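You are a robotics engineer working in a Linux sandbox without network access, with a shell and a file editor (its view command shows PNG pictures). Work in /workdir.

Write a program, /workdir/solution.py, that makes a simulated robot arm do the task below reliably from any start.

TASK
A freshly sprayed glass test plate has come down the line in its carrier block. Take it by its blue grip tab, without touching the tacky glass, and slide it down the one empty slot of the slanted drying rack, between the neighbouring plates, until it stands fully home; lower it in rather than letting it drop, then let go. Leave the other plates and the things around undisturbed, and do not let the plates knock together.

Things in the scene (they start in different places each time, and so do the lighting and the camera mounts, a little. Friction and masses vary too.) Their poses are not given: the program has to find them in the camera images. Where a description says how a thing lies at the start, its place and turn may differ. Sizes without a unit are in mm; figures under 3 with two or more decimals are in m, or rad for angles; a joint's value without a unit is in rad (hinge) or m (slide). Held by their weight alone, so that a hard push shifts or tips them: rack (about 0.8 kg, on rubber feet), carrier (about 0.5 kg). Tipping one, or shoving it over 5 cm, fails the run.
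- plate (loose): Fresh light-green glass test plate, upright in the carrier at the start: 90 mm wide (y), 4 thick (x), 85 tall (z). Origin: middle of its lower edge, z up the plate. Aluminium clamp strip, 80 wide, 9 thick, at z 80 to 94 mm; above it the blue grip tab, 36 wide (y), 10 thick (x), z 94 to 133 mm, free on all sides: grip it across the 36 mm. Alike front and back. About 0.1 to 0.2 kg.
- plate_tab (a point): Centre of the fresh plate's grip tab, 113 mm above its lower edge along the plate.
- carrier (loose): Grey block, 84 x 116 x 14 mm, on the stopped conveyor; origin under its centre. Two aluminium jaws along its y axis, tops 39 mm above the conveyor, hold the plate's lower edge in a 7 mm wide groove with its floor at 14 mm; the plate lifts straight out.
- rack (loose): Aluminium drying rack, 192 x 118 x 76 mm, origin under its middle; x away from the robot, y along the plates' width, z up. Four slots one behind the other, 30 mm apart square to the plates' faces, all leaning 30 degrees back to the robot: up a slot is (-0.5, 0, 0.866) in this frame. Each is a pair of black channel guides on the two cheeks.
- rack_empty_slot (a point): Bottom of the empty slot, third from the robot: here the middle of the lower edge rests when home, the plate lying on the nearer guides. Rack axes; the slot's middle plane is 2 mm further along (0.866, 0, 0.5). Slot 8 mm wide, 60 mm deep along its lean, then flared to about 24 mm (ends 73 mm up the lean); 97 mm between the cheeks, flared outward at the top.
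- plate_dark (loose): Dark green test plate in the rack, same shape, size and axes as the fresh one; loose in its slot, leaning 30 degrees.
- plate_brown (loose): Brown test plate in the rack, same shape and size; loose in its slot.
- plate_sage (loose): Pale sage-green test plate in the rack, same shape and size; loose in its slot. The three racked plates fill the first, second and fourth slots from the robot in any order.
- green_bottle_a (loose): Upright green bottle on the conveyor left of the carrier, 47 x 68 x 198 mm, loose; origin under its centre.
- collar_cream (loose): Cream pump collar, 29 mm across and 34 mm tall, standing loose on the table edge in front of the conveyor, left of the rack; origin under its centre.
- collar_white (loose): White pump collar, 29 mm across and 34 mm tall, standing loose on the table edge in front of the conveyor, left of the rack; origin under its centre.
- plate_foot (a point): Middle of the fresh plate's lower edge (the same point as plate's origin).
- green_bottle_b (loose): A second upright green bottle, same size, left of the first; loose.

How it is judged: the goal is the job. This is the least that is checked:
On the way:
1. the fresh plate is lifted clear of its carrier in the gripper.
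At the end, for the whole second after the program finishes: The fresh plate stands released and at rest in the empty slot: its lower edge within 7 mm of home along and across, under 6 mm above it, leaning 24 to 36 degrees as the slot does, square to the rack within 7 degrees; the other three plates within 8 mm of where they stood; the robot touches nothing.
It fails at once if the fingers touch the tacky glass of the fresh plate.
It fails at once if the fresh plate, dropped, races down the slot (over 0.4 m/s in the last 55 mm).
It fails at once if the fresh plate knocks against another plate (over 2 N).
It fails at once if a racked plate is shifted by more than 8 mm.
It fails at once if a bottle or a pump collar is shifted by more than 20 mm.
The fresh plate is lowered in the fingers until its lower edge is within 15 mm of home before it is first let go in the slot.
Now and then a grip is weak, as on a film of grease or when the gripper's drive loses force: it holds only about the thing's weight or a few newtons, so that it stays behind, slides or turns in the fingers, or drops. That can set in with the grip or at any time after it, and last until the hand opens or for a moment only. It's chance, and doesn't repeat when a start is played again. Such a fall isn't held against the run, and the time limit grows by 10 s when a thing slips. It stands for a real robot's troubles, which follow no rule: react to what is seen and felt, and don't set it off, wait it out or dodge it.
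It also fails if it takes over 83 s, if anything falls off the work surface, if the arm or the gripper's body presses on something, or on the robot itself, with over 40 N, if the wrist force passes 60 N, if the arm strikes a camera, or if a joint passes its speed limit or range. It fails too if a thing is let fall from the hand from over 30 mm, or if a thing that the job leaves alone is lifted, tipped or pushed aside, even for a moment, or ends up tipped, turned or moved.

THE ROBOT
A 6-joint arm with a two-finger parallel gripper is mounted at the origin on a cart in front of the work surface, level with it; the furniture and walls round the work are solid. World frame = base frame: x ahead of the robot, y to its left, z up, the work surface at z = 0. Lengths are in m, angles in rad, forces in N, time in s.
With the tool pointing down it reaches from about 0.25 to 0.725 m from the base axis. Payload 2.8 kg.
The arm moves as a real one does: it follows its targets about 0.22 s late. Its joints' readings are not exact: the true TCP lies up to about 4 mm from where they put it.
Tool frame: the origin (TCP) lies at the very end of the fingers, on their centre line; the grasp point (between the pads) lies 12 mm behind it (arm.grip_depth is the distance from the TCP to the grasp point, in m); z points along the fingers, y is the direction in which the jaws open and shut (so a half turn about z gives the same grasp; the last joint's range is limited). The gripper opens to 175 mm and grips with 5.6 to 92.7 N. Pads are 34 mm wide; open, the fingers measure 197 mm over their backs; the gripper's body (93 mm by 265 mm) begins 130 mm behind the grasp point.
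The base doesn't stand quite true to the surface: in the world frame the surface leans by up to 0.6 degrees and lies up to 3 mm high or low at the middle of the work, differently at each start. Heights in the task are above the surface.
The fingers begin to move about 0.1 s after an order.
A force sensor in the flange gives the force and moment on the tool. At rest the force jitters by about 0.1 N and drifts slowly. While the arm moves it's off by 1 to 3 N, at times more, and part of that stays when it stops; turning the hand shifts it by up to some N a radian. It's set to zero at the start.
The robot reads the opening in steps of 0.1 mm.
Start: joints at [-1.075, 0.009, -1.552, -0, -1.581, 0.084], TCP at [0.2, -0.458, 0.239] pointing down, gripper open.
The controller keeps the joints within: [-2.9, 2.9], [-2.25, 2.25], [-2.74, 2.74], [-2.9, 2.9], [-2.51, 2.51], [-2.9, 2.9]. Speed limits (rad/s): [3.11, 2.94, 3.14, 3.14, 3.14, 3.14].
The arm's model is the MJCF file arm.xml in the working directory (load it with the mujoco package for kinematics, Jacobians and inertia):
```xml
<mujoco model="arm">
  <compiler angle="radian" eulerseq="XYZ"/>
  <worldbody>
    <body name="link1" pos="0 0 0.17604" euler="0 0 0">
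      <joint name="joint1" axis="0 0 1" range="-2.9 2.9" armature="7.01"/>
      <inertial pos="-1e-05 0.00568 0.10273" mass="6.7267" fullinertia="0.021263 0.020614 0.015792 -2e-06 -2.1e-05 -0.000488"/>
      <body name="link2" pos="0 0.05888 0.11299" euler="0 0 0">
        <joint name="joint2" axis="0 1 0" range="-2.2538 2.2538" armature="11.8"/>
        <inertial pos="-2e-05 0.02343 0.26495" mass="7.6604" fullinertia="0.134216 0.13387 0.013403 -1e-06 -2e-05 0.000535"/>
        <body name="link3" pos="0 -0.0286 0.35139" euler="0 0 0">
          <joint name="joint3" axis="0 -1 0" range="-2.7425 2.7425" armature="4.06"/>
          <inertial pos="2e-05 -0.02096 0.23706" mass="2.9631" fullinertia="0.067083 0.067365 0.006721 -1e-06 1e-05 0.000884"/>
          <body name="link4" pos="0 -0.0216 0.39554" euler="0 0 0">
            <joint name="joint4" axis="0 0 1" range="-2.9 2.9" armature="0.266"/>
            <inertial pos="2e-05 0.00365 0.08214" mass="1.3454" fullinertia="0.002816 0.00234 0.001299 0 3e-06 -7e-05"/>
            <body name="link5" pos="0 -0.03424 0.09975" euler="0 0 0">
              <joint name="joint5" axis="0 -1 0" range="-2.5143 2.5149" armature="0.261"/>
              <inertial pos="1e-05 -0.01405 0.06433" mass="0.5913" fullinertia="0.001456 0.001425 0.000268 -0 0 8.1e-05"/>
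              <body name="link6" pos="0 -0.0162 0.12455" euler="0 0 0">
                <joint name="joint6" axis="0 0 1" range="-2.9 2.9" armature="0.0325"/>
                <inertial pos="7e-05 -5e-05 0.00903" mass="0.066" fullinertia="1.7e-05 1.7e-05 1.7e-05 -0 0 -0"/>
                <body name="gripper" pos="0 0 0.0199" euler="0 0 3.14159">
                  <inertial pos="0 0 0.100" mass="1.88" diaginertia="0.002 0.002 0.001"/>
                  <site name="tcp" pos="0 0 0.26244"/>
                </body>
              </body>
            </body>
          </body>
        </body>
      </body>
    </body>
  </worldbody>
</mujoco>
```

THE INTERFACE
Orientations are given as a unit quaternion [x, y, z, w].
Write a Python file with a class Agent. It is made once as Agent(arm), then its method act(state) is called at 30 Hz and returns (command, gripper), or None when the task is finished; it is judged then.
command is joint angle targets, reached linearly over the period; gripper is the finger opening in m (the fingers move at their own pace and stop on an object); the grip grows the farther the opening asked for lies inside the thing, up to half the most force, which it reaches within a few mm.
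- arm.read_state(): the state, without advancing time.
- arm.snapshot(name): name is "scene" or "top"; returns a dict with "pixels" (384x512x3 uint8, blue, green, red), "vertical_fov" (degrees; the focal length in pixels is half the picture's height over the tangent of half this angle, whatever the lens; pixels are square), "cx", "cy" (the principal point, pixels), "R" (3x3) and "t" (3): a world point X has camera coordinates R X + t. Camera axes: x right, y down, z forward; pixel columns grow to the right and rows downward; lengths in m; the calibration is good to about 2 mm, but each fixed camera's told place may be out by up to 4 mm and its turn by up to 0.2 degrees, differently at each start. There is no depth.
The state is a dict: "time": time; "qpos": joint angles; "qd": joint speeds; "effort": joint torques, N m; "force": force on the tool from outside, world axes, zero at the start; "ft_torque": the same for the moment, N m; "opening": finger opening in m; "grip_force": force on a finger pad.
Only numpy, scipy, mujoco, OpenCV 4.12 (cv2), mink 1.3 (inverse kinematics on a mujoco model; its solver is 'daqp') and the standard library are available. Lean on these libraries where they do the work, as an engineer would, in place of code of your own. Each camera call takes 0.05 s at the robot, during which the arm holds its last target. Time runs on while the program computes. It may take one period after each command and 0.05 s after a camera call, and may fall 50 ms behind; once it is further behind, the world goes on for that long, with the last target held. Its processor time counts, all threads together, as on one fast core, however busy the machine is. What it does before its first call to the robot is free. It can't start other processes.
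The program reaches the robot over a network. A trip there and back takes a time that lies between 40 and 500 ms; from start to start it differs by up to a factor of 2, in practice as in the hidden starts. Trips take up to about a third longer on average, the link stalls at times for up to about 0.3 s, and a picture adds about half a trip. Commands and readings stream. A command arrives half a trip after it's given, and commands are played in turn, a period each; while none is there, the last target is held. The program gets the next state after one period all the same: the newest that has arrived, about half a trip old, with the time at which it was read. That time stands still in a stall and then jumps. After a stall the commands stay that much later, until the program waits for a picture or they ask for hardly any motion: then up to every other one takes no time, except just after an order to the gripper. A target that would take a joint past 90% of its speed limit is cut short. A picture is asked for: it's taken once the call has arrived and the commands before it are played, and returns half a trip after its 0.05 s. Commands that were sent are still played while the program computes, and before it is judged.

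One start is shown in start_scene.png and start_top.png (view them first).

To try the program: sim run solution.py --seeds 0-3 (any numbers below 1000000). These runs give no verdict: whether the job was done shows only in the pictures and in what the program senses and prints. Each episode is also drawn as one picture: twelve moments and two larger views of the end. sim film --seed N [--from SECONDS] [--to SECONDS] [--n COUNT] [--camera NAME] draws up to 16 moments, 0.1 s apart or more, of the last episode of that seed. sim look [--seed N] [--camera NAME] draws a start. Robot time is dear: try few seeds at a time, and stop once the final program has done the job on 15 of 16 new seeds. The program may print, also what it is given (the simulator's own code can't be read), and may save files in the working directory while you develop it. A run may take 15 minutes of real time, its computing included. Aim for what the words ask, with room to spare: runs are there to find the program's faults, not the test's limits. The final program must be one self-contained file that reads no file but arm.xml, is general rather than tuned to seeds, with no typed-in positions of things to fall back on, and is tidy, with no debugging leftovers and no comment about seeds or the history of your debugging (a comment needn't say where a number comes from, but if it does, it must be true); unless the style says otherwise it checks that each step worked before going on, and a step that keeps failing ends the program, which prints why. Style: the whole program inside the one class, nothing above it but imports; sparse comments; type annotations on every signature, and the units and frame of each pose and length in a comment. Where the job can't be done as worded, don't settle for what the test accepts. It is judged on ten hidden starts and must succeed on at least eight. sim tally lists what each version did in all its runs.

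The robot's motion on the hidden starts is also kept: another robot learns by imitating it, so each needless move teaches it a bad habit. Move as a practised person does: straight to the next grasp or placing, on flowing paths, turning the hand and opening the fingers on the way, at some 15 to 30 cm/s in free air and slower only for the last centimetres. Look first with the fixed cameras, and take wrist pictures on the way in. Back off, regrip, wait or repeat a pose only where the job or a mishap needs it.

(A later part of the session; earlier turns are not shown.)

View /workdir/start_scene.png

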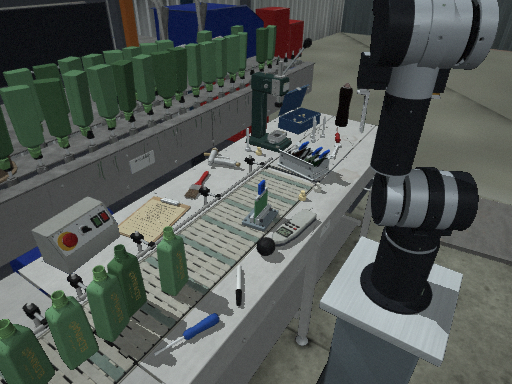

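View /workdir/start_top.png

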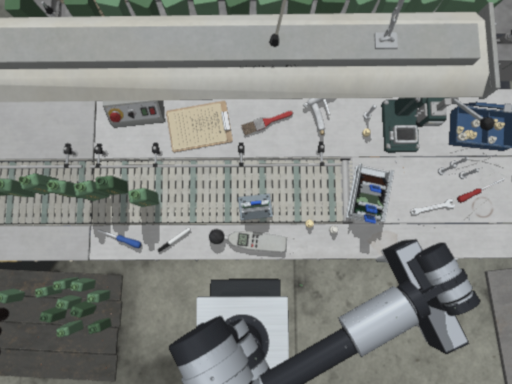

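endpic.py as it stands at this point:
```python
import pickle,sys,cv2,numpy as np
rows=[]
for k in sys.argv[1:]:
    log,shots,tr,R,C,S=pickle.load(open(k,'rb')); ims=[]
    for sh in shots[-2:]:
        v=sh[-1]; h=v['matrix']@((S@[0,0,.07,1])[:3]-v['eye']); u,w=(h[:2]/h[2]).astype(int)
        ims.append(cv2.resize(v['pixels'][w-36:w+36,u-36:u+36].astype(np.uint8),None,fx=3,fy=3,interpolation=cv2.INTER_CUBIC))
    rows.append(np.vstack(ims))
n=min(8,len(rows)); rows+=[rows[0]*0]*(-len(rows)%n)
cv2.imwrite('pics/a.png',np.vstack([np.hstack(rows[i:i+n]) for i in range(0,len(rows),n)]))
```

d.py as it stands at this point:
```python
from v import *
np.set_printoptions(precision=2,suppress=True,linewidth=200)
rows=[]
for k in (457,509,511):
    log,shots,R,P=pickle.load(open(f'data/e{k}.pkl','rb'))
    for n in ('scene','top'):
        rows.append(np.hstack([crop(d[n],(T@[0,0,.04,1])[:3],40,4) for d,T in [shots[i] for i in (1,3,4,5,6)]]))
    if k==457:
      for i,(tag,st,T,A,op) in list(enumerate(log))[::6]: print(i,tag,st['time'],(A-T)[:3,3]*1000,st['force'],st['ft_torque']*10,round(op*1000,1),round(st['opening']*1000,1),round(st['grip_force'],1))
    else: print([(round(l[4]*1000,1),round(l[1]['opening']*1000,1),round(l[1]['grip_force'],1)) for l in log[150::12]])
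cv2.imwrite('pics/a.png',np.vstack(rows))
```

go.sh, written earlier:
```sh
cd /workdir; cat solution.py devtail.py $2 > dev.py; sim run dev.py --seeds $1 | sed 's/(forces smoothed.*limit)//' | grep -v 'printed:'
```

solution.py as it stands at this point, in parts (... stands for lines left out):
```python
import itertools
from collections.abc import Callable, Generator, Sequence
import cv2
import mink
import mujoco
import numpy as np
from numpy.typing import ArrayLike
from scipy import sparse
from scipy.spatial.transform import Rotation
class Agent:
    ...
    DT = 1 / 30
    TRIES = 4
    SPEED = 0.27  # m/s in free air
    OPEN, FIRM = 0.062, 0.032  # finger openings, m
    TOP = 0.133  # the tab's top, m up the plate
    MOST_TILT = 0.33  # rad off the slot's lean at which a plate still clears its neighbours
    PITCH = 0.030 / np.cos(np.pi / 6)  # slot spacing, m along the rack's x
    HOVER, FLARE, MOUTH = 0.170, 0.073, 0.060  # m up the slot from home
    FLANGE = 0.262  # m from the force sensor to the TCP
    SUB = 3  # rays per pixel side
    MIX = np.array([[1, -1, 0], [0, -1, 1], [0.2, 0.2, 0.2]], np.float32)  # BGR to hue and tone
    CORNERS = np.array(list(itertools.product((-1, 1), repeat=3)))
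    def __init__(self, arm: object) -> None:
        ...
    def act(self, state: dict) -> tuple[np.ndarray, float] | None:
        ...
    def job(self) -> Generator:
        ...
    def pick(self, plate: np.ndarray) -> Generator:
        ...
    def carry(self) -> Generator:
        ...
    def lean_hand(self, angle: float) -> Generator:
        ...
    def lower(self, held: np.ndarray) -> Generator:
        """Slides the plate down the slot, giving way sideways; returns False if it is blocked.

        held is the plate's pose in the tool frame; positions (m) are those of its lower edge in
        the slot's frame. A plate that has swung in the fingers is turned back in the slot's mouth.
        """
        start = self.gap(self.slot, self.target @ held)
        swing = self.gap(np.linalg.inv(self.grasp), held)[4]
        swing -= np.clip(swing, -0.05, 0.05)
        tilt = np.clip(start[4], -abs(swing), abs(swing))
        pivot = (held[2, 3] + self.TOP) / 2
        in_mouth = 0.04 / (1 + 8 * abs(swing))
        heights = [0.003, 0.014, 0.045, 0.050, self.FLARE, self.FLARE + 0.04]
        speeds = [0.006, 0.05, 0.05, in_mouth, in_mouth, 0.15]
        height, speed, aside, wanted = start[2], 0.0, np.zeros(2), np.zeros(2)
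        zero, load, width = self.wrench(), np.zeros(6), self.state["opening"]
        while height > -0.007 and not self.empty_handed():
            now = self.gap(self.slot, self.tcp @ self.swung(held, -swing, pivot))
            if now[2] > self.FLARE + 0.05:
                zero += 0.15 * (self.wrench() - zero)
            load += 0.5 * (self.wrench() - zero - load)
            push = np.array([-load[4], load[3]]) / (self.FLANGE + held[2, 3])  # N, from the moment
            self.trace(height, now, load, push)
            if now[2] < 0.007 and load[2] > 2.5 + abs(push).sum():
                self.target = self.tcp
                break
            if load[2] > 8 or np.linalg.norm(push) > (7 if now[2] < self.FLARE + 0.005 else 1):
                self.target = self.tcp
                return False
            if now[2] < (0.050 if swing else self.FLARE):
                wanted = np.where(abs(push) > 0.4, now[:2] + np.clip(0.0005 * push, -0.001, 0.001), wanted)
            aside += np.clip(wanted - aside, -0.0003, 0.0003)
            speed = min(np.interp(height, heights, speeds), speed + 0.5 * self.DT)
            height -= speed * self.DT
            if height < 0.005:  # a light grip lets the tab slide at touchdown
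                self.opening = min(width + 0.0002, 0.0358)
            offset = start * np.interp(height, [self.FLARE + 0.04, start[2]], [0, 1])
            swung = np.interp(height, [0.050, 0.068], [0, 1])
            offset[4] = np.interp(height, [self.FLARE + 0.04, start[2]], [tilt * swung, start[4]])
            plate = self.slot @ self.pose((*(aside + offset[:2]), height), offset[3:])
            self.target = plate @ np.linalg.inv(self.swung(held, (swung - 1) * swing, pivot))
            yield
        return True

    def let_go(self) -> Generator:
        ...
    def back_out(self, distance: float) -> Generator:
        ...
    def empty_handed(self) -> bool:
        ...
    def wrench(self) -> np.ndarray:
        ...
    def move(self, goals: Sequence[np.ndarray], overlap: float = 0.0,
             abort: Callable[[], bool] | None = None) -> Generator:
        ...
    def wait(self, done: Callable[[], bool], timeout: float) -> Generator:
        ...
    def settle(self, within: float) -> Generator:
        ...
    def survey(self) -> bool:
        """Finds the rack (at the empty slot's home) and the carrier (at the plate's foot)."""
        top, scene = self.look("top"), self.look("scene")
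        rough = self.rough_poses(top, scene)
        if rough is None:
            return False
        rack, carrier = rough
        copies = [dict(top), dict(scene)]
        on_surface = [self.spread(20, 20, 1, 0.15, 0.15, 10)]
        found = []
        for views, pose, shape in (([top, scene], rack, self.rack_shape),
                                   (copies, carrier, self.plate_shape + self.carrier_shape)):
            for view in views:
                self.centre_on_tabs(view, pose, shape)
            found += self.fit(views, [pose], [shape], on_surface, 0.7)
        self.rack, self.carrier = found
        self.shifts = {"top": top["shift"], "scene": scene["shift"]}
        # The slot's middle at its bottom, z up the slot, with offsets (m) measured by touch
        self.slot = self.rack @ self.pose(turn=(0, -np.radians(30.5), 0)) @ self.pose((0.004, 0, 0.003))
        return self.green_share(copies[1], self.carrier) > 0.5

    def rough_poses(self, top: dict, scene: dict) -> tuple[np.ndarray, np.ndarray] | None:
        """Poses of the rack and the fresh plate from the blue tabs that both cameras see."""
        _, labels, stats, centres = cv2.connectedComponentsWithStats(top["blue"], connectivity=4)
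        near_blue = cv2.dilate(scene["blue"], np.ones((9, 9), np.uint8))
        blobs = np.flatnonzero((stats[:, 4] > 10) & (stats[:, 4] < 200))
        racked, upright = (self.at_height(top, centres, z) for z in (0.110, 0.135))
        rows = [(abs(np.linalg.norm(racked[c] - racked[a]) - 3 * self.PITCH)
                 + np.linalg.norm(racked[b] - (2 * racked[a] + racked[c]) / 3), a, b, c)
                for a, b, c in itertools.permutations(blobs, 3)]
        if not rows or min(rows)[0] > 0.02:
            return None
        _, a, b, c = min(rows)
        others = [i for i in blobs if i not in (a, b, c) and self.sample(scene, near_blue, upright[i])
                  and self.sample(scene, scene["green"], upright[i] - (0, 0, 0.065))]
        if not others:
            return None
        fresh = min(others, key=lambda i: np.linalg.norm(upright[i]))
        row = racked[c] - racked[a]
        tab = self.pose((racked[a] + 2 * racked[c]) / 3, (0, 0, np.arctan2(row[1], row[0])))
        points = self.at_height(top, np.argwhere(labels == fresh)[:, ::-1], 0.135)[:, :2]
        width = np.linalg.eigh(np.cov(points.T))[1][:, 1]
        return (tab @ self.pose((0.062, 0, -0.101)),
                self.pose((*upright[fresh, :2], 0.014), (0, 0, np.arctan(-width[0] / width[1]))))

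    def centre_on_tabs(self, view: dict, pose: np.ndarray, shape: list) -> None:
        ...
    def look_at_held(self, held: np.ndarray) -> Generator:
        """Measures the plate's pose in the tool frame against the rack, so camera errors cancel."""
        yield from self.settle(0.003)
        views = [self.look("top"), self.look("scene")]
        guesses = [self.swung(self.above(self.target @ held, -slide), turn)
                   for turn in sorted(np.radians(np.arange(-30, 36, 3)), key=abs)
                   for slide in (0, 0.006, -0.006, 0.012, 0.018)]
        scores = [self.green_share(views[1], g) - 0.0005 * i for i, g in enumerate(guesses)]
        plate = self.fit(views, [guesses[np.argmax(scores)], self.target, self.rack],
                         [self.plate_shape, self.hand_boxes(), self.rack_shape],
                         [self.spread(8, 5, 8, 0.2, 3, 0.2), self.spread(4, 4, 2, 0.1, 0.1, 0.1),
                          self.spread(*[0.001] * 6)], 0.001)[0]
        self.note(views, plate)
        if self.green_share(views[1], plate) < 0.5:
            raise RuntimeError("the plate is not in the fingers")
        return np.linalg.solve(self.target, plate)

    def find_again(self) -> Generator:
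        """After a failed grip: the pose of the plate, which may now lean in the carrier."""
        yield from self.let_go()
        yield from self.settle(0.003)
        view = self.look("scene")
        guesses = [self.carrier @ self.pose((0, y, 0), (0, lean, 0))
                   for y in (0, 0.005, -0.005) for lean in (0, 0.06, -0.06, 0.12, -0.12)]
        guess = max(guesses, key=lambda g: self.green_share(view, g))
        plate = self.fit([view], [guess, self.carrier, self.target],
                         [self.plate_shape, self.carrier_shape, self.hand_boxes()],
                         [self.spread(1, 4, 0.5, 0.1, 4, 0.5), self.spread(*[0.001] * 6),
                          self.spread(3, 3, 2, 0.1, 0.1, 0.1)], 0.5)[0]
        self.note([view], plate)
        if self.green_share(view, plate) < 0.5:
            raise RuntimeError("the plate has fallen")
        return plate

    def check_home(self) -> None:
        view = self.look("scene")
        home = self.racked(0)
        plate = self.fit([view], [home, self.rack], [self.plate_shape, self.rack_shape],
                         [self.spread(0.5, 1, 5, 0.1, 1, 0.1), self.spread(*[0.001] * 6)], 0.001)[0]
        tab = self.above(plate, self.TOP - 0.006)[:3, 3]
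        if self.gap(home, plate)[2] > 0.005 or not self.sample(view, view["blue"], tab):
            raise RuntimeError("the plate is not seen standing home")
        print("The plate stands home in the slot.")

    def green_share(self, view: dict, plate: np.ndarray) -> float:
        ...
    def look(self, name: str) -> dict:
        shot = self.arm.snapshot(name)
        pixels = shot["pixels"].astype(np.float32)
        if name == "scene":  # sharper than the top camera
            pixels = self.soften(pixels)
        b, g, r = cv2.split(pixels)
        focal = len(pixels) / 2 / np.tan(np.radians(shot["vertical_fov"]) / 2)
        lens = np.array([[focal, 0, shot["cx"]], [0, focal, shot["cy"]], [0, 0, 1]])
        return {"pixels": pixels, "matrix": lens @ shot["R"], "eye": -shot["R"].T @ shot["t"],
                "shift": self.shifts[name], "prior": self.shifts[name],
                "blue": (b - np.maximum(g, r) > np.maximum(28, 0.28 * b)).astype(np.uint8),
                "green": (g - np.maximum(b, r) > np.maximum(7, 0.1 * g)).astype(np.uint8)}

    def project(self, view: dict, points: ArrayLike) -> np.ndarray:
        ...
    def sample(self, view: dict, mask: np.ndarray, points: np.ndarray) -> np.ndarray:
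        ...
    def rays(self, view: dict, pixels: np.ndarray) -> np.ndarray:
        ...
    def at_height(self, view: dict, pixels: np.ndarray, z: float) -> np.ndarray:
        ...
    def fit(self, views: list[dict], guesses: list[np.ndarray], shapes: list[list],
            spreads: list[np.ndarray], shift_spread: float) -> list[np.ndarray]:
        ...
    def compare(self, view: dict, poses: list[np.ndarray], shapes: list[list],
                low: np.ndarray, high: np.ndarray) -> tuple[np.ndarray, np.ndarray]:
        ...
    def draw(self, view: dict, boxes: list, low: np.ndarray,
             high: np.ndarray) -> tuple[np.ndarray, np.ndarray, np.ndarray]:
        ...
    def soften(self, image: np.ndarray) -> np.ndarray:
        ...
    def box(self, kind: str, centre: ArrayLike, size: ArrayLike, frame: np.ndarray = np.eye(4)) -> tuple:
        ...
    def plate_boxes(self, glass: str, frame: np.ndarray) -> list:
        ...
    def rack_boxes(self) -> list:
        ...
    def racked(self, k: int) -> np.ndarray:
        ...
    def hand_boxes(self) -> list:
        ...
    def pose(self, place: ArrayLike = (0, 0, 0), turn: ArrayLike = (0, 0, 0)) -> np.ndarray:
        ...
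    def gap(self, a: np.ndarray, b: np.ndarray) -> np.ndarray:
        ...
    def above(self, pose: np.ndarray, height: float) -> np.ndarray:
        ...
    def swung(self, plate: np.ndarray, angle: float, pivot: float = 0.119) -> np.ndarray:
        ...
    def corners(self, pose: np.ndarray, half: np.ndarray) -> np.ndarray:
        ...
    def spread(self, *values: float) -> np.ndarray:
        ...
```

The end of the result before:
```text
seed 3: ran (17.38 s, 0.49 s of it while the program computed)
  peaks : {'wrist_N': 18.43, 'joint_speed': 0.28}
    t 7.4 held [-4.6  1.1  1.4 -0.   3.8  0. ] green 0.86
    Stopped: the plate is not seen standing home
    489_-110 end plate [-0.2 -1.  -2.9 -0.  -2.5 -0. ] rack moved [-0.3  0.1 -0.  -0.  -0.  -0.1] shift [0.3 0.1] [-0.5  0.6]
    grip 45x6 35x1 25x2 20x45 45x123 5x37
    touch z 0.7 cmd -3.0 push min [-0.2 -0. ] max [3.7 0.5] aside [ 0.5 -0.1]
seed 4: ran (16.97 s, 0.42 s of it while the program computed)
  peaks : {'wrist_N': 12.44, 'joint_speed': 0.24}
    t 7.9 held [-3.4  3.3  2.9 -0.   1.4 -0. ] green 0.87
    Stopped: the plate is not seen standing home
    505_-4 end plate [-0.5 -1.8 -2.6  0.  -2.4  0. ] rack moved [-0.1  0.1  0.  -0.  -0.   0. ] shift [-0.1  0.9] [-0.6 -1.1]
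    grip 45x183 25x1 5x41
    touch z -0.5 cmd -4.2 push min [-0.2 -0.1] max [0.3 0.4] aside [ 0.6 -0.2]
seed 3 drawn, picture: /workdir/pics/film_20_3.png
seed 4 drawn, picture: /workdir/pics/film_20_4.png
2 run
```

```bash
cd /workdir; sed -i 's/home = self.racked(0)/home = self.rack @ self.racked(0)/; s/speeds = \[0.006,/speeds = [0.005,/; s/heights = \[0.003, 0.014/heights = [0.002, 0.013/' solution.py; bash go.sh 5-14 | grep -v drawn
```

```text
seed 5: ran (17.44 s, 0.42 s of it while the program computed)
  peaks : {'wrist_N': 11.26, 'joint_speed': 0.29}
    t 8.4 held [-0.4  4.6  5.3 -0.   1.2 -0. ] green 0.88
    The plate stands home in the slot.
    533_91 end plate [-0.5 -1.  -3.5  0.  -2.1 -0. ] rack moved [0.3 0.2 0.  0.  0.  0.2] shift [-0.1  0.9] [-0.6  0.4]
    grip 45x184 25x1 5x41
    touch z -0.9 cmd -3.5 push min [-0.2 -0.1] max [1.6 0.2] aside [ 0.  -0.1]
seed 6: ran (17.5 s, 0.36 s of it while the program computed)
  peaks : {'wrist_N': 13.22, 'joint_speed': 0.31}
    t 8.4 held [-2.5  1.5  2.   0.   1.4  0. ] green 0.77
    The plate stands home in the slot.
    458_63 end plate [-0.4 -0.4 -3.  -0.  -2.2 -0. ] rack moved [ 0.1  0.1 -0.   0.  -0.  -0. ] shift [-0.2  0.3] [-0.2 -0.3]
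    grip 45x196 10x1 5x31
    touch z 0.8 cmd -2.3 push min [-0.1 -0.1] max [0.5 0.1] aside [ 0.3 -0.3]
seed 7: ran (17.92 s, 0.51 s of it while the program computed)
  peaks : {'wrist_N': 22.43, 'joint_speed': 0.31}
    t 8.1 held [-0.6  3.7  5.   0.1  0.6  0. ] green 0.51
    The plate stands home in the slot.
    507_46 end plate [-0.2 -0.2 -2.3  0.  -2.4 -0. ] rack moved [-0.3  0.1 -0.   0.  -0.   0. ] shift [-0.1 -1. ] [0.7 1.5]
    grip 45x184 25x1 10x26 5x1 10x2 5x10 10x5
    touch z -0.4 cmd -4.0 push min [-0.1 -0.1] max [1.8 0.3] aside [-0.2 -0.1]
seed 8: ran (18.72 s, 0.44 s of it while the program computed)
  peaks : {'wrist_N': 16.21, 'joint_speed': 0.22}
    t 8.8 held [-1.2  2.6  0.2 -0.   0.7 -0.1] green 0.90
    The plate stands home in the slot.
    495_72 end plate [-0.3  0.2 -2.1 -0.  -2.5  0. ] rack moved [-0.1 -0.1  0.  -0.  -0.  -0.1] shift [-0.   0.5] [-0.5 -0.5]
    grip 45x195 25x1 10x1 5x45
    touch z -0.7 cmd -4.4 push min [-0.1 -0. ] max [0.2 0.4] aside [0.2 0. ]
seed 9: ran (18.08 s, 0.49 s of it while the program computed)
  peaks : {'wrist_N': 15.41, 'joint_speed': 0.24}
    t 7.8 held [-1.4  3.4 -1.5  0.   0.5 -0.1] green 0.88
    The plate stands home in the slot.
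    492_-84 end plate [-0.3  0.3 -2.8 -0.  -2.4 -0. ] rack moved [ 0.   0.2 -0.  -0.  -0.   0.1] shift [-0.2 -0.7] [1.2 1. ]
    grip 45x178 5x43
    touch z -0.8 cmd -4.1 push min [-0.1 -0.1] max [1.4 0.3] aside [-0.3  0. ]
seed 10: ran (16.07 s, 0.33 s of it while the program computed)
  peaks : {'wrist_N': 8.64, 'joint_speed': 0.25}
    t 7.1 held [-0.8  2.5  4.3 -0.   1.3 -0. ] green 0.90
    The plate stands home in the slot.
    445_-91 end plate [-0.5 -0.5 -3.3 -0.  -2.2 -0. ] rack moved [-0.   0.2 -0.  -0.  -0.   0. ] shift [-0.4  0. ] [0.4 0.4]
    grip 45x174 10x33 5x5
    touch z 0.8 cmd -2.4 push min [-0.1 -0.1] max [0.7 0. ] aside [-0.7 -0.1]
seed 11: ran (17.44 s, 0.36 s of it while the program computed)
  peaks : {'wrist_N': 14.72, 'joint_speed': 0.35}
    t 8.4 held [-5.1  1.5  3.8 -0.   4.5  0.1] green 0.85
    The plate stands home in the slot.
    481_78 end plate [-0.2 -0.6 -2.5  0.  -2.4  0. ] rack moved [ 0.1  0.1 -0.  -0.  -0.   0. ] shift [0.2 0.4] [-0.4  0.6]
    grip 45x6 35x1 30x65 45x122 20x1 5x23
    touch z 2.1 cmd -0.7 push min [-0.2 -0. ] max [3.8 0.7] aside [0.3 0.3]
seed 12: ran (19.01 s, 0.35 s of it while the program computed)
  peaks : {'wrist_N': 14.9, 'joint_speed': 0.32}
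    t 9.4 held [-3.1  2.7  2.6  0.   0.9 -0. ] green 0.83
    The plate stands home in the slot.
    489_162 end plate [-0.3 -0.8 -2.9  0.  -2.3 -0. ] rack moved [ 0.   0.2 -0.   0.  -0.   0. ] shift [-0.6 -0.3] [ 0.4 -0.7]
    grip 45x207 10x1 5x27
    touch z 1.5 cmd -1.8 push min [-0.1 -0.1] max [1.3 0.7] aside [-0.5  0.3]
seed 13: ran (17.97 s, 0.42 s of it while the program computed)
  peaks : {'wrist_N': 16.53, 'joint_speed': 0.33}
    t 8.6 held [-2.   3.1  5.5  0.   2.   0. ] green 0.80
    The plate stands home in the slot.
    503_45 end plate [-0.5 -0.4 -2.8 -0.  -2.2  0. ] rack moved [-0.1  0.2  0.   0.   0.  -0. ] shift [-0.4 -0.7] [0.6 0.5]
    grip 45x191 20x1 10x9 5x17
    touch z 2.3 cmd -0.9 push min [-0.1 -0.1] max [0.3 0.2] aside [-0.7  0.4]
seed 14: ran (16.53 s, 0.42 s of it while the program computed)
  peaks : {'wrist_N': 14.91, 'joint_speed': 0.24}
    t 7.5 held [-1.3  6.  -2.   0.  -0.   0. ] green 0.87
    The plate stands home in the slot.
    503_-45 end plate [-0.2 -0.8 -2.4  0.  -2.6 -0. ] rack moved [ 0.1  0.   0.   0.  -0.  -0.2] shift [-0.  0.] [-0.1  0.1]
    grip 40x1 45x30 15x1 10x2 45x144 25x1 5x34
    touch z 0.2 cmd -2.6 push min [-0. -0.] max [1.5 0.4] aside [-0.1 -0.1]
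10 run
```

```bash
cd /workdir; python endpic.py data/r*.pkl; cat > d.py <<'E'
import pickle,glob,cv2,numpy as np
r=[]
for k in ('507_46','458_63','503_45','495_72'):
    log,shots,tr,R,C,S=pickle.load(open(f'data/r{k}.pkl','rb')); v=shots[3][-1]
    h=v['matrix']@((S@[0,0,.21,1])[:3]-v['eye']); u,w=(h[:2]/h[2]).astype(int); sl=np.s_[w-30:w+30,u-30:u+30]
    print(v['pixels'][w,u-4:u+5:2].astype(int).tolist())
    r.append(np.vstack([v['pixels'][sl],np.dstack([v['green'][sl]*255]*3)]).astype(np.uint8))
cv2.imwrite('pics/z.png',cv2.resize(np.hstack(r),None,fx=5,fy=5,interpolation=0))
E
python d.py
```

View /workdir/pics/z.png

View /workdir/pics/a.png

```text
[[81, 91, 80], [80, 90, 80], [82, 92, 81], [82, 92, 81], [82, 92, 81]]
[[189, 192, 192], [113, 126, 109], [57, 71, 52], [55, 67, 50], [88, 98, 84]]
[[195, 197, 193], [104, 118, 100], [45, 63, 39], [41, 59, 36], [42, 59, 37]]
[[56, 72, 52], [56, 73, 53], [55, 72, 52], [55, 72, 52], [54, 71, 51]]
```

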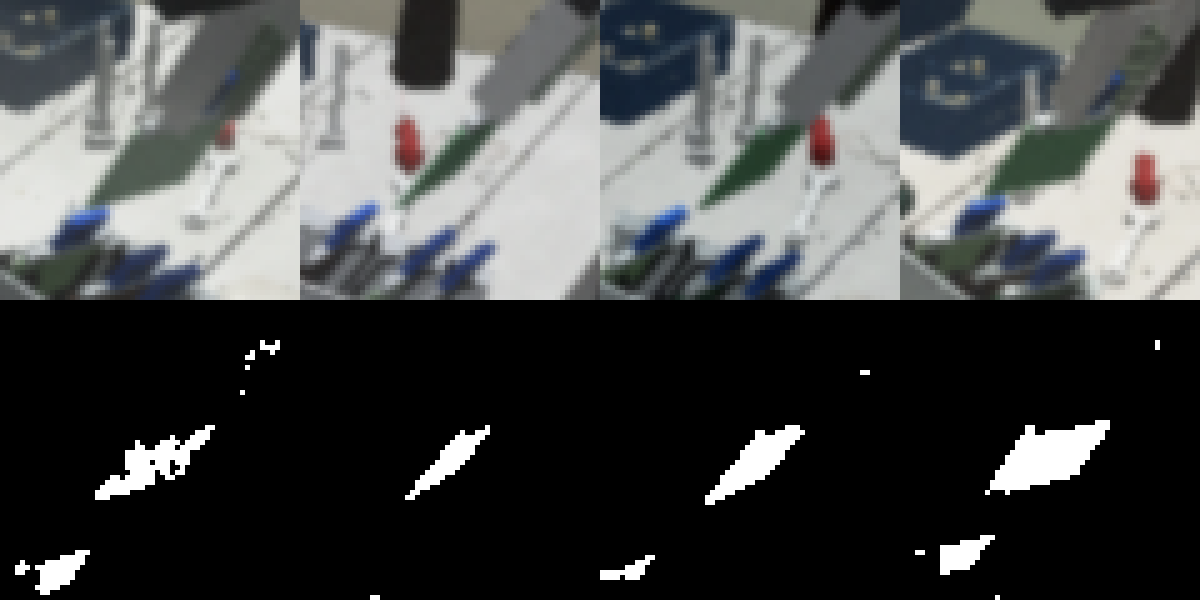

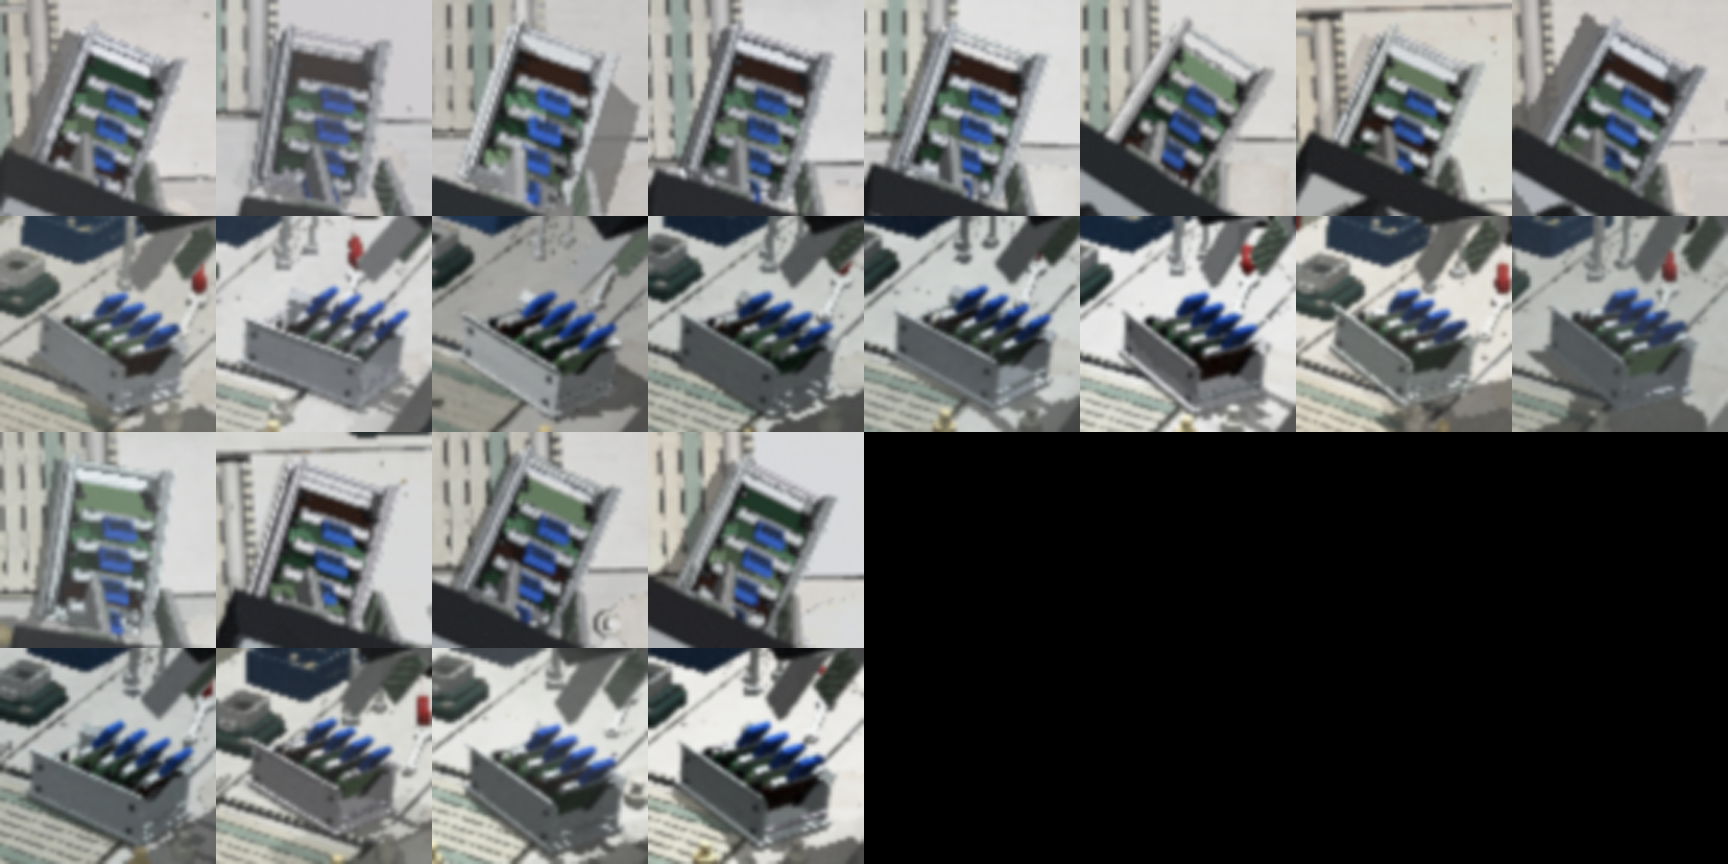

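```bash
cd /workdir; python - <<'E'
t=open('solution.py').read()
t=t.replace("np.maximum(28, 0.28 * b)","np.maximum(20, 0.17 * b)").replace("np.maximum(7, 0.1 * g)","np.maximum(4, 0.05 * g)")
t=t.replace('''        _, labels, stats, centres = cv2.connectedComponentsWithStats(top["blue"], connectivity=4)
''','''        hue = top["pixels"][..., 0] - top["pixels"][..., 1:].max(2)
        cores = top["blue"] & (hue > 0.45 * cv2.dilate(hue, np.ones((5, 5), np.uint8)))
        _, labels, stats, centres = cv2.connectedComponentsWithStats(cores, connectivity=4)
''')
t=t.replace('''self.sample(scene, near_blue, upright[i])
                  and self.sample(scene, scene["green"], upright[i] - (0, 0, 0.065))]''','''self.sample(scene, near_blue, upright[i])]''')
t=t.replace("return self.green_share(copies[1], self.carrier) > 0.5","return self.green_share(copies[1], self.carrier) > 0.3")
t=t.replace('''        if self.green_share(views[1], plate) < 0.5:
''','''        if self.empty_handed() or max(self.green_share(view, plate) for view in views) < 0.4:
''').replace("self.green_share(view, plate) < 0.5","self.green_share(view, plate) < 0.4")
open('solution.py','w').write(t)
E
cat > t2.py <<'E'
from solution import *
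import pickle,glob
np.set_printoptions(precision=1,suppress=True,linewidth=200); U=np.r_[[1000]*3,[57.3]*3]
class A(Agent):
    def settle(s,w): yield
    def note(s,views,plate): s.gs=[round(float(s.green_share(v,plate)),2) for v in views]
    def look(s,n):
        v=dict(s.q.pop(0)[-1]); p=v['pixels'].astype(np.float32)*(1-s.hz)+np.float32(s.hz*215); b,g,r=cv2.split(p)
        return {**v,'pixels':p,'shift':s.shifts[n],'prior':s.shifts[n],"blue":(b-np.maximum(g,r)>np.maximum(20,.17*b)).astype(np.uint8),"green":(g-np.maximum(b,r)>np.maximum(4,.05*g)).astype(np.uint8)}
for k in sorted(glob.glob('data/r*.pkl')):
    log,shots,tr,R,C,S=pickle.load(open(k,'rb'))
    for hz in (0,.2,.35):
        s=A(None); s.q=list(shots); s.hz=hz
        if hz==0: print(k,(s.gap(np.eye(4),R)*U)[[0,1,5]],(s.gap(np.eye(4),C)*U)[5].round())
        if not s.survey(): print('  FAIL',hz); continue
        s.target=shots[3][2]; s.state={'opening':.036}; g=s.look_at_held(np.linalg.inv(s.grasp))
        try:
            while 1: next(g)
        except StopIteration as e: h=s.gap(s.slot,s.target@e.value)*U
        except RuntimeError as e: print('  ',hz,e); continue
        if hz==0: h0=h
        print('  ',hz,s.gap(C,s.carrier)*U,h-h0,s.gs)
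E
OPENBLAS_NUM_THREADS=1 python t2.py
cat > inj.tpl <<'E'

Dev=Agent
class Agent(Dev):
    MODE='@@'; n=0; done=False; nl=0
    def act(s,st):
        r=Dev.act(s,st)
        if r is None: return r
        q,o=r
        if o<.04 and not s.done:
            s.n+=1; s.nl+=bool(s.tr)
            if s.MODE=='turn' and 70<s.n<100: o=.0357
            if s.MODE=='persist' and s.n>40: o=.03585
            if s.MODE=='behind' and 27<s.n<46: o=.0375
            if s.MODE=='late' and s.nl: o=.0358
        elif s.n: s.done=True
        return q,o
E
i=15; for m in turn persist behind late; do sed "s/@@/$m/" inj.tpl > inj.py; echo == $m; bash go.sh $i inj.py; i=$((i+1)); done
```

```text
data/r445_-91.pkl [ 508.7 -450.1  -24.7] -14.0
   0 [-0. -0.  0. -0.  0.  0.] [0. 0. 0. 0. 0. 0.] [0.9, 0.94]
   0.2 [-0.1  0.   0.  -0.  -0.   0. ] [ 0.   0.  -0.1  0.   0.   0. ] [0.86, 0.92]
   0.35 [-0.1  0.2 -0.  -0.  -0.   0.1] [ 0.1  0.  -0.3  0.  -0.   0. ] [0.84, 0.9]
data/r458_63.pkl [ 445.6 -446.2   -9.9] -5.0
   0 [-0.  0.  0.  0. -0. -0.] [0. 0. 0. 0. 0. 0.] [0.91, 0.84]
   0.2 [-0.1  0.1 -0.   0.  -0.   0. ] [-0.  -0.  -0.1 -0.   0.  -0. ] [0.89, 0.82]
   0.35 [-0.2  0.1 -0.   0.  -0.1  0. ] [-0.  -0.  -0.2 -0.   0.1 -0. ] [0.85, 0.76]
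data/r481_78.pkl [ 454.  -387.9  -19.9] -18.0
   0 [ 0.  0. -0. -0.  0. -0.] [0. 0. 0. 0. 0. 0.] [0.9, 0.89]
   0.2 [-0.1  0.2  0.   0.  -0.  -0. ] [ 0.   0.1 -0.2  0.  -0.   0. ] [0.88, 0.88]
   0.35 [-0.2  0.3  0.1  0.  -0.  -0. ] [ 0.1  0.1 -0.1  0.  -0.   0. ] [0.87, 0.84]
data/r489_-110.pkl [ 491.1 -413.2  -19.5] 3.0
   0 [ 0.  -0.1 -0.   0.  -0.  -0. ] [0. 0. 0. 0. 0. 0.] [0.88, 0.91]
   0.2 [-0.   0.1  0.   0.   0.  -0. ] [ 0.   0.   0.  -0.  -0.1 -0. ] [0.85, 0.88]
   0.35 [-0.1  0.3  0.1  0.   0.1 -0. ] [ 0.2 -0.1 -0.5  0.  -0.3  0. ] [0.84, 0.86]
data/r489_162.pkl [ 465.6 -411.8  -19. ] -13.0
   0 [-0.  0.  0. -0.  0. -0.] [0. 0. 0. 0. 0. 0.] [0.93, 0.88]
   0.2 [-0.3  0.3  0.1 -0.   0.   0. ] [-0.  -0.2  0.2  0.   0.1  0. ] [0.9, 0.83]
   0.35 [-0.5  0.4  0.2 -0.   0.1  0.1] [-0.  -0.2  0.2  0.   0.   0. ] [0.88, 0.77]
data/r492_-84.pkl [ 461.9 -432.9  -32.9] 12.0
   0 [-0.  0.  0. -0. -0. -0.] [0. 0. 0. 0. 0. 0.] [0.91, 0.95]
   0.2 [-0.2  0.2  0.   0.  -0.  -0. ] [ 0.1 -0.1 -0.1 -0.  -0.   0. ] [0.89, 0.92]
   0.35 [-0.3  0.5  0.1  0.  -0.1  0. ] [ 0.1 -0.2 -0.3 -0.  -0.   0.1] [0.87, 0.9]
data/r495_72.pkl [ 534.7 -466.8  -27.1] 12.0
   0 [-0.  0.  0. -0.  0. -0.] [0. 0. 0. 0. 0. 0.] [0.87, 0.97]
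   0.2 [-0.   0.2  0.  -0.   0.  -0. ] [ 0.1  0.1 -0.4 -0.  -0.2  0. ] [0.84, 0.94]
   0.35 [-0.1  0.3  0.1 -0.   0.   0. ] [ 0.2  0.2 -0.4  0.  -0.2  0.1] [0.84, 0.91]
data/r503_-45.pkl [ 463.  -469.9  -32.2] 7.0
   0 [-0.  0. -0. -0. -0. -0.] [0. 0. 0. 0. 0. 0.] [0.93, 0.93]
   0.2 [-0.   0.2  0.   0.   0.  -0. ] [ 0.   0.1 -0.1 -0.  -0.1 -0. ] [0.9, 0.9]
   0.35 [-0.1  0.3  0.1  0.   0.  -0. ] [ 0.1  0.1 -0.1 -0.  -0.1  0. ] [0.88, 0.83]
data/r503_45.pkl [ 495.7 -377.5  -10.9] -9.0
   0 [-0.  0.  0. -0. -0.  0.] [0. 0. 0. 0. 0. 0.] [0.92, 0.86]
   0.2 [-0.2  0.2  0.   0.  -0.   0. ] [ 0.  -0.1 -0.   0.  -0.  -0. ] [0.91, 0.85]
   0.35 [-0.3  0.3  0.1  0.  -0.   0.1] [ 0.  -0.2 -0.2  0.  -0.1 -0. ] [0.88, 0.78]
data/r505_-4.pkl [ 548.3 -474.   -21. ] -17.0
   0 [-0.  0.  0.  0. -0.  0.] [0. 0. 0. 0. 0. 0.] [0.91, 0.9]
   0.2 [-0.1  0.1  0.   0.  -0.  -0. ] [ 0.1  0.   0.   0.  -0.   0. ] [0.89, 0.88]
   0.35 [-0.2  0.2  0.1  0.  -0.  -0. ] [ 0.1  0.  -0.   0.  -0.   0.1] [0.86, 0.84]
data/r507_46.pkl [ 465.3 -369.   -26.4] -11.0
   0 [ 0.  0. -0.  0. -0.  0.] [0. 0. 0. 0. 0. 0.] [0.96, 0.91]
   0.2 [-0.2  0.3  0.1  0.   0.   0. ] [ 0.1 -0.1 -0.2  0.  -0.1 -0. ] [0.92, 0.81]
   0.35 [-0.5  0.9  0.3  0.   0.1  0.1] [-0.1 -0.2  0.2  0.   0.1 -0. ] [0.9, 0.07]
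data/r533_91.pkl [ 467.  -397.2  -28.1] -8.0
   0 [-0.  0.  0. -0. -0. -0.] [0. 0. 0. 0. 0. 0.] [0.92, 0.92]
   0.2 [-0.2  0.3  0.1 -0.   0.  -0. ] [ 0.1 -0.  -0.1  0.  -0.   0. ] [0.92, 0.92]
   0.35 [-0.4  0.6  0.2 -0.   0.  -0. ] [ 0.4 -0.1 -0.4  0.1 -0.2  0.1] [0.88, 0.87]
== turn
seed 15: ran (20.37 s, 0.38 s of it while the program computed)
  peaks : {'wrist_N': 17.64, 'joint_speed': 0.31}
    t 9.5 held [ 2.5  5.8  4.5 -0.   1.1 -0. ] green 0.84
    The plate stands home in the slot.
    536_54 end plate [-0.3 -1.5 -4.3  0.  -2.5 -0. ] rack moved [-0.   0.2 -0.  -0.  -0.   0.1] shift [-0.1 -0.6] [0.8 1.7]
    grip 45x69 30x1 10x29 45x110 15x1 5x56
    touch z -2.3 cmd -6.1 push min [-0.1 -0.1] max [0.4 0.2] aside [ 0.4 -0.5]
seed 15 drawn, picture: /workdir/pics/film_31_15.png
1 run
== persist
seed 16: ran (16.69 s, 0.4 s of it while the program computed)
  peaks : {'wrist_N': 10.96, 'joint_speed': 0.3}
    t 7.3 held [-1.9 -1.4  1.4 -0.   1.1  0. ] green 0.83
    The plate stands home in the slot.
    490_-88 end plate [-0.3 -0.6 -2.7  0.  -2.3  0. ] rack moved [ 0.   0.2  0.   0.  -0.   0.1] shift [0.3 0.1] [-0.7  1.1]
    grip 20x1 45x36 25x1 10x1 5x175
    touch z 0.4 cmd -2.8 push min [-0.1 -0.1] max [0.9 0.4] aside [-0.4 -0.2]
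seed 16 drawn, picture: /workdir/pics/film_32_16.png
1 run
== behind
seed 17: ran (22.51 s, 0.38 s of it while the program computed)
  peaks : {'wrist_N': 9.98, 'joint_speed': 0.22}
    t 6.9 held [-105.7  190.3 -114.7    1.9   18.4    7.2] green 0.75
    t 12.8 held [-1.1  5.7  3.2 -0.  -0.5  0.1] green 0.95
    The plate stands home in the slot.
    452_-73 end plate [-0.1 -0.9 -3.4  0.  -2.4 -0. ] rack moved [ 0.5  0.2 -0.  -0.  -0.   0.2] shift [0.3 0.9] [-0.9  0.3]
    grip 45x19 0x128 45x175 10x1 5x45
    touch z -1.1 cmd -4.3 push min [-0.  -0.1] max [0.7 0.4] aside [-0.  -0.1]
seed 17 drawn, picture: /workdir/pics/film_33_17.png
1 run
== late
seed 18: ran (17.87 s, 0.39 s of it while the program computed)
  peaks : {'wrist_N': 9.31, 'joint_speed': 0.36}
    t 8.3 held [-1.7  6.2  4.1 -0.   0.8 -0. ] green 0.83
    The plate stands home in the slot.
    470_38 end plate [-0.2 -1.  -3.2  0.  -2.5 -0. ] rack moved [-0.2  0.2  0.   0.  -0.   0.2] shift [-0.5 -0.8] [0.8 0.2]
    grip 20x1 45x108 15x1 5x118
    touch z -0.5 cmd -3.2 push min [-0.1 -0.1] max [1.3 0.2] aside [-0.4 -0. ]
seed 18 drawn, picture: /workdir/pics/film_34_18.png
1 run
```

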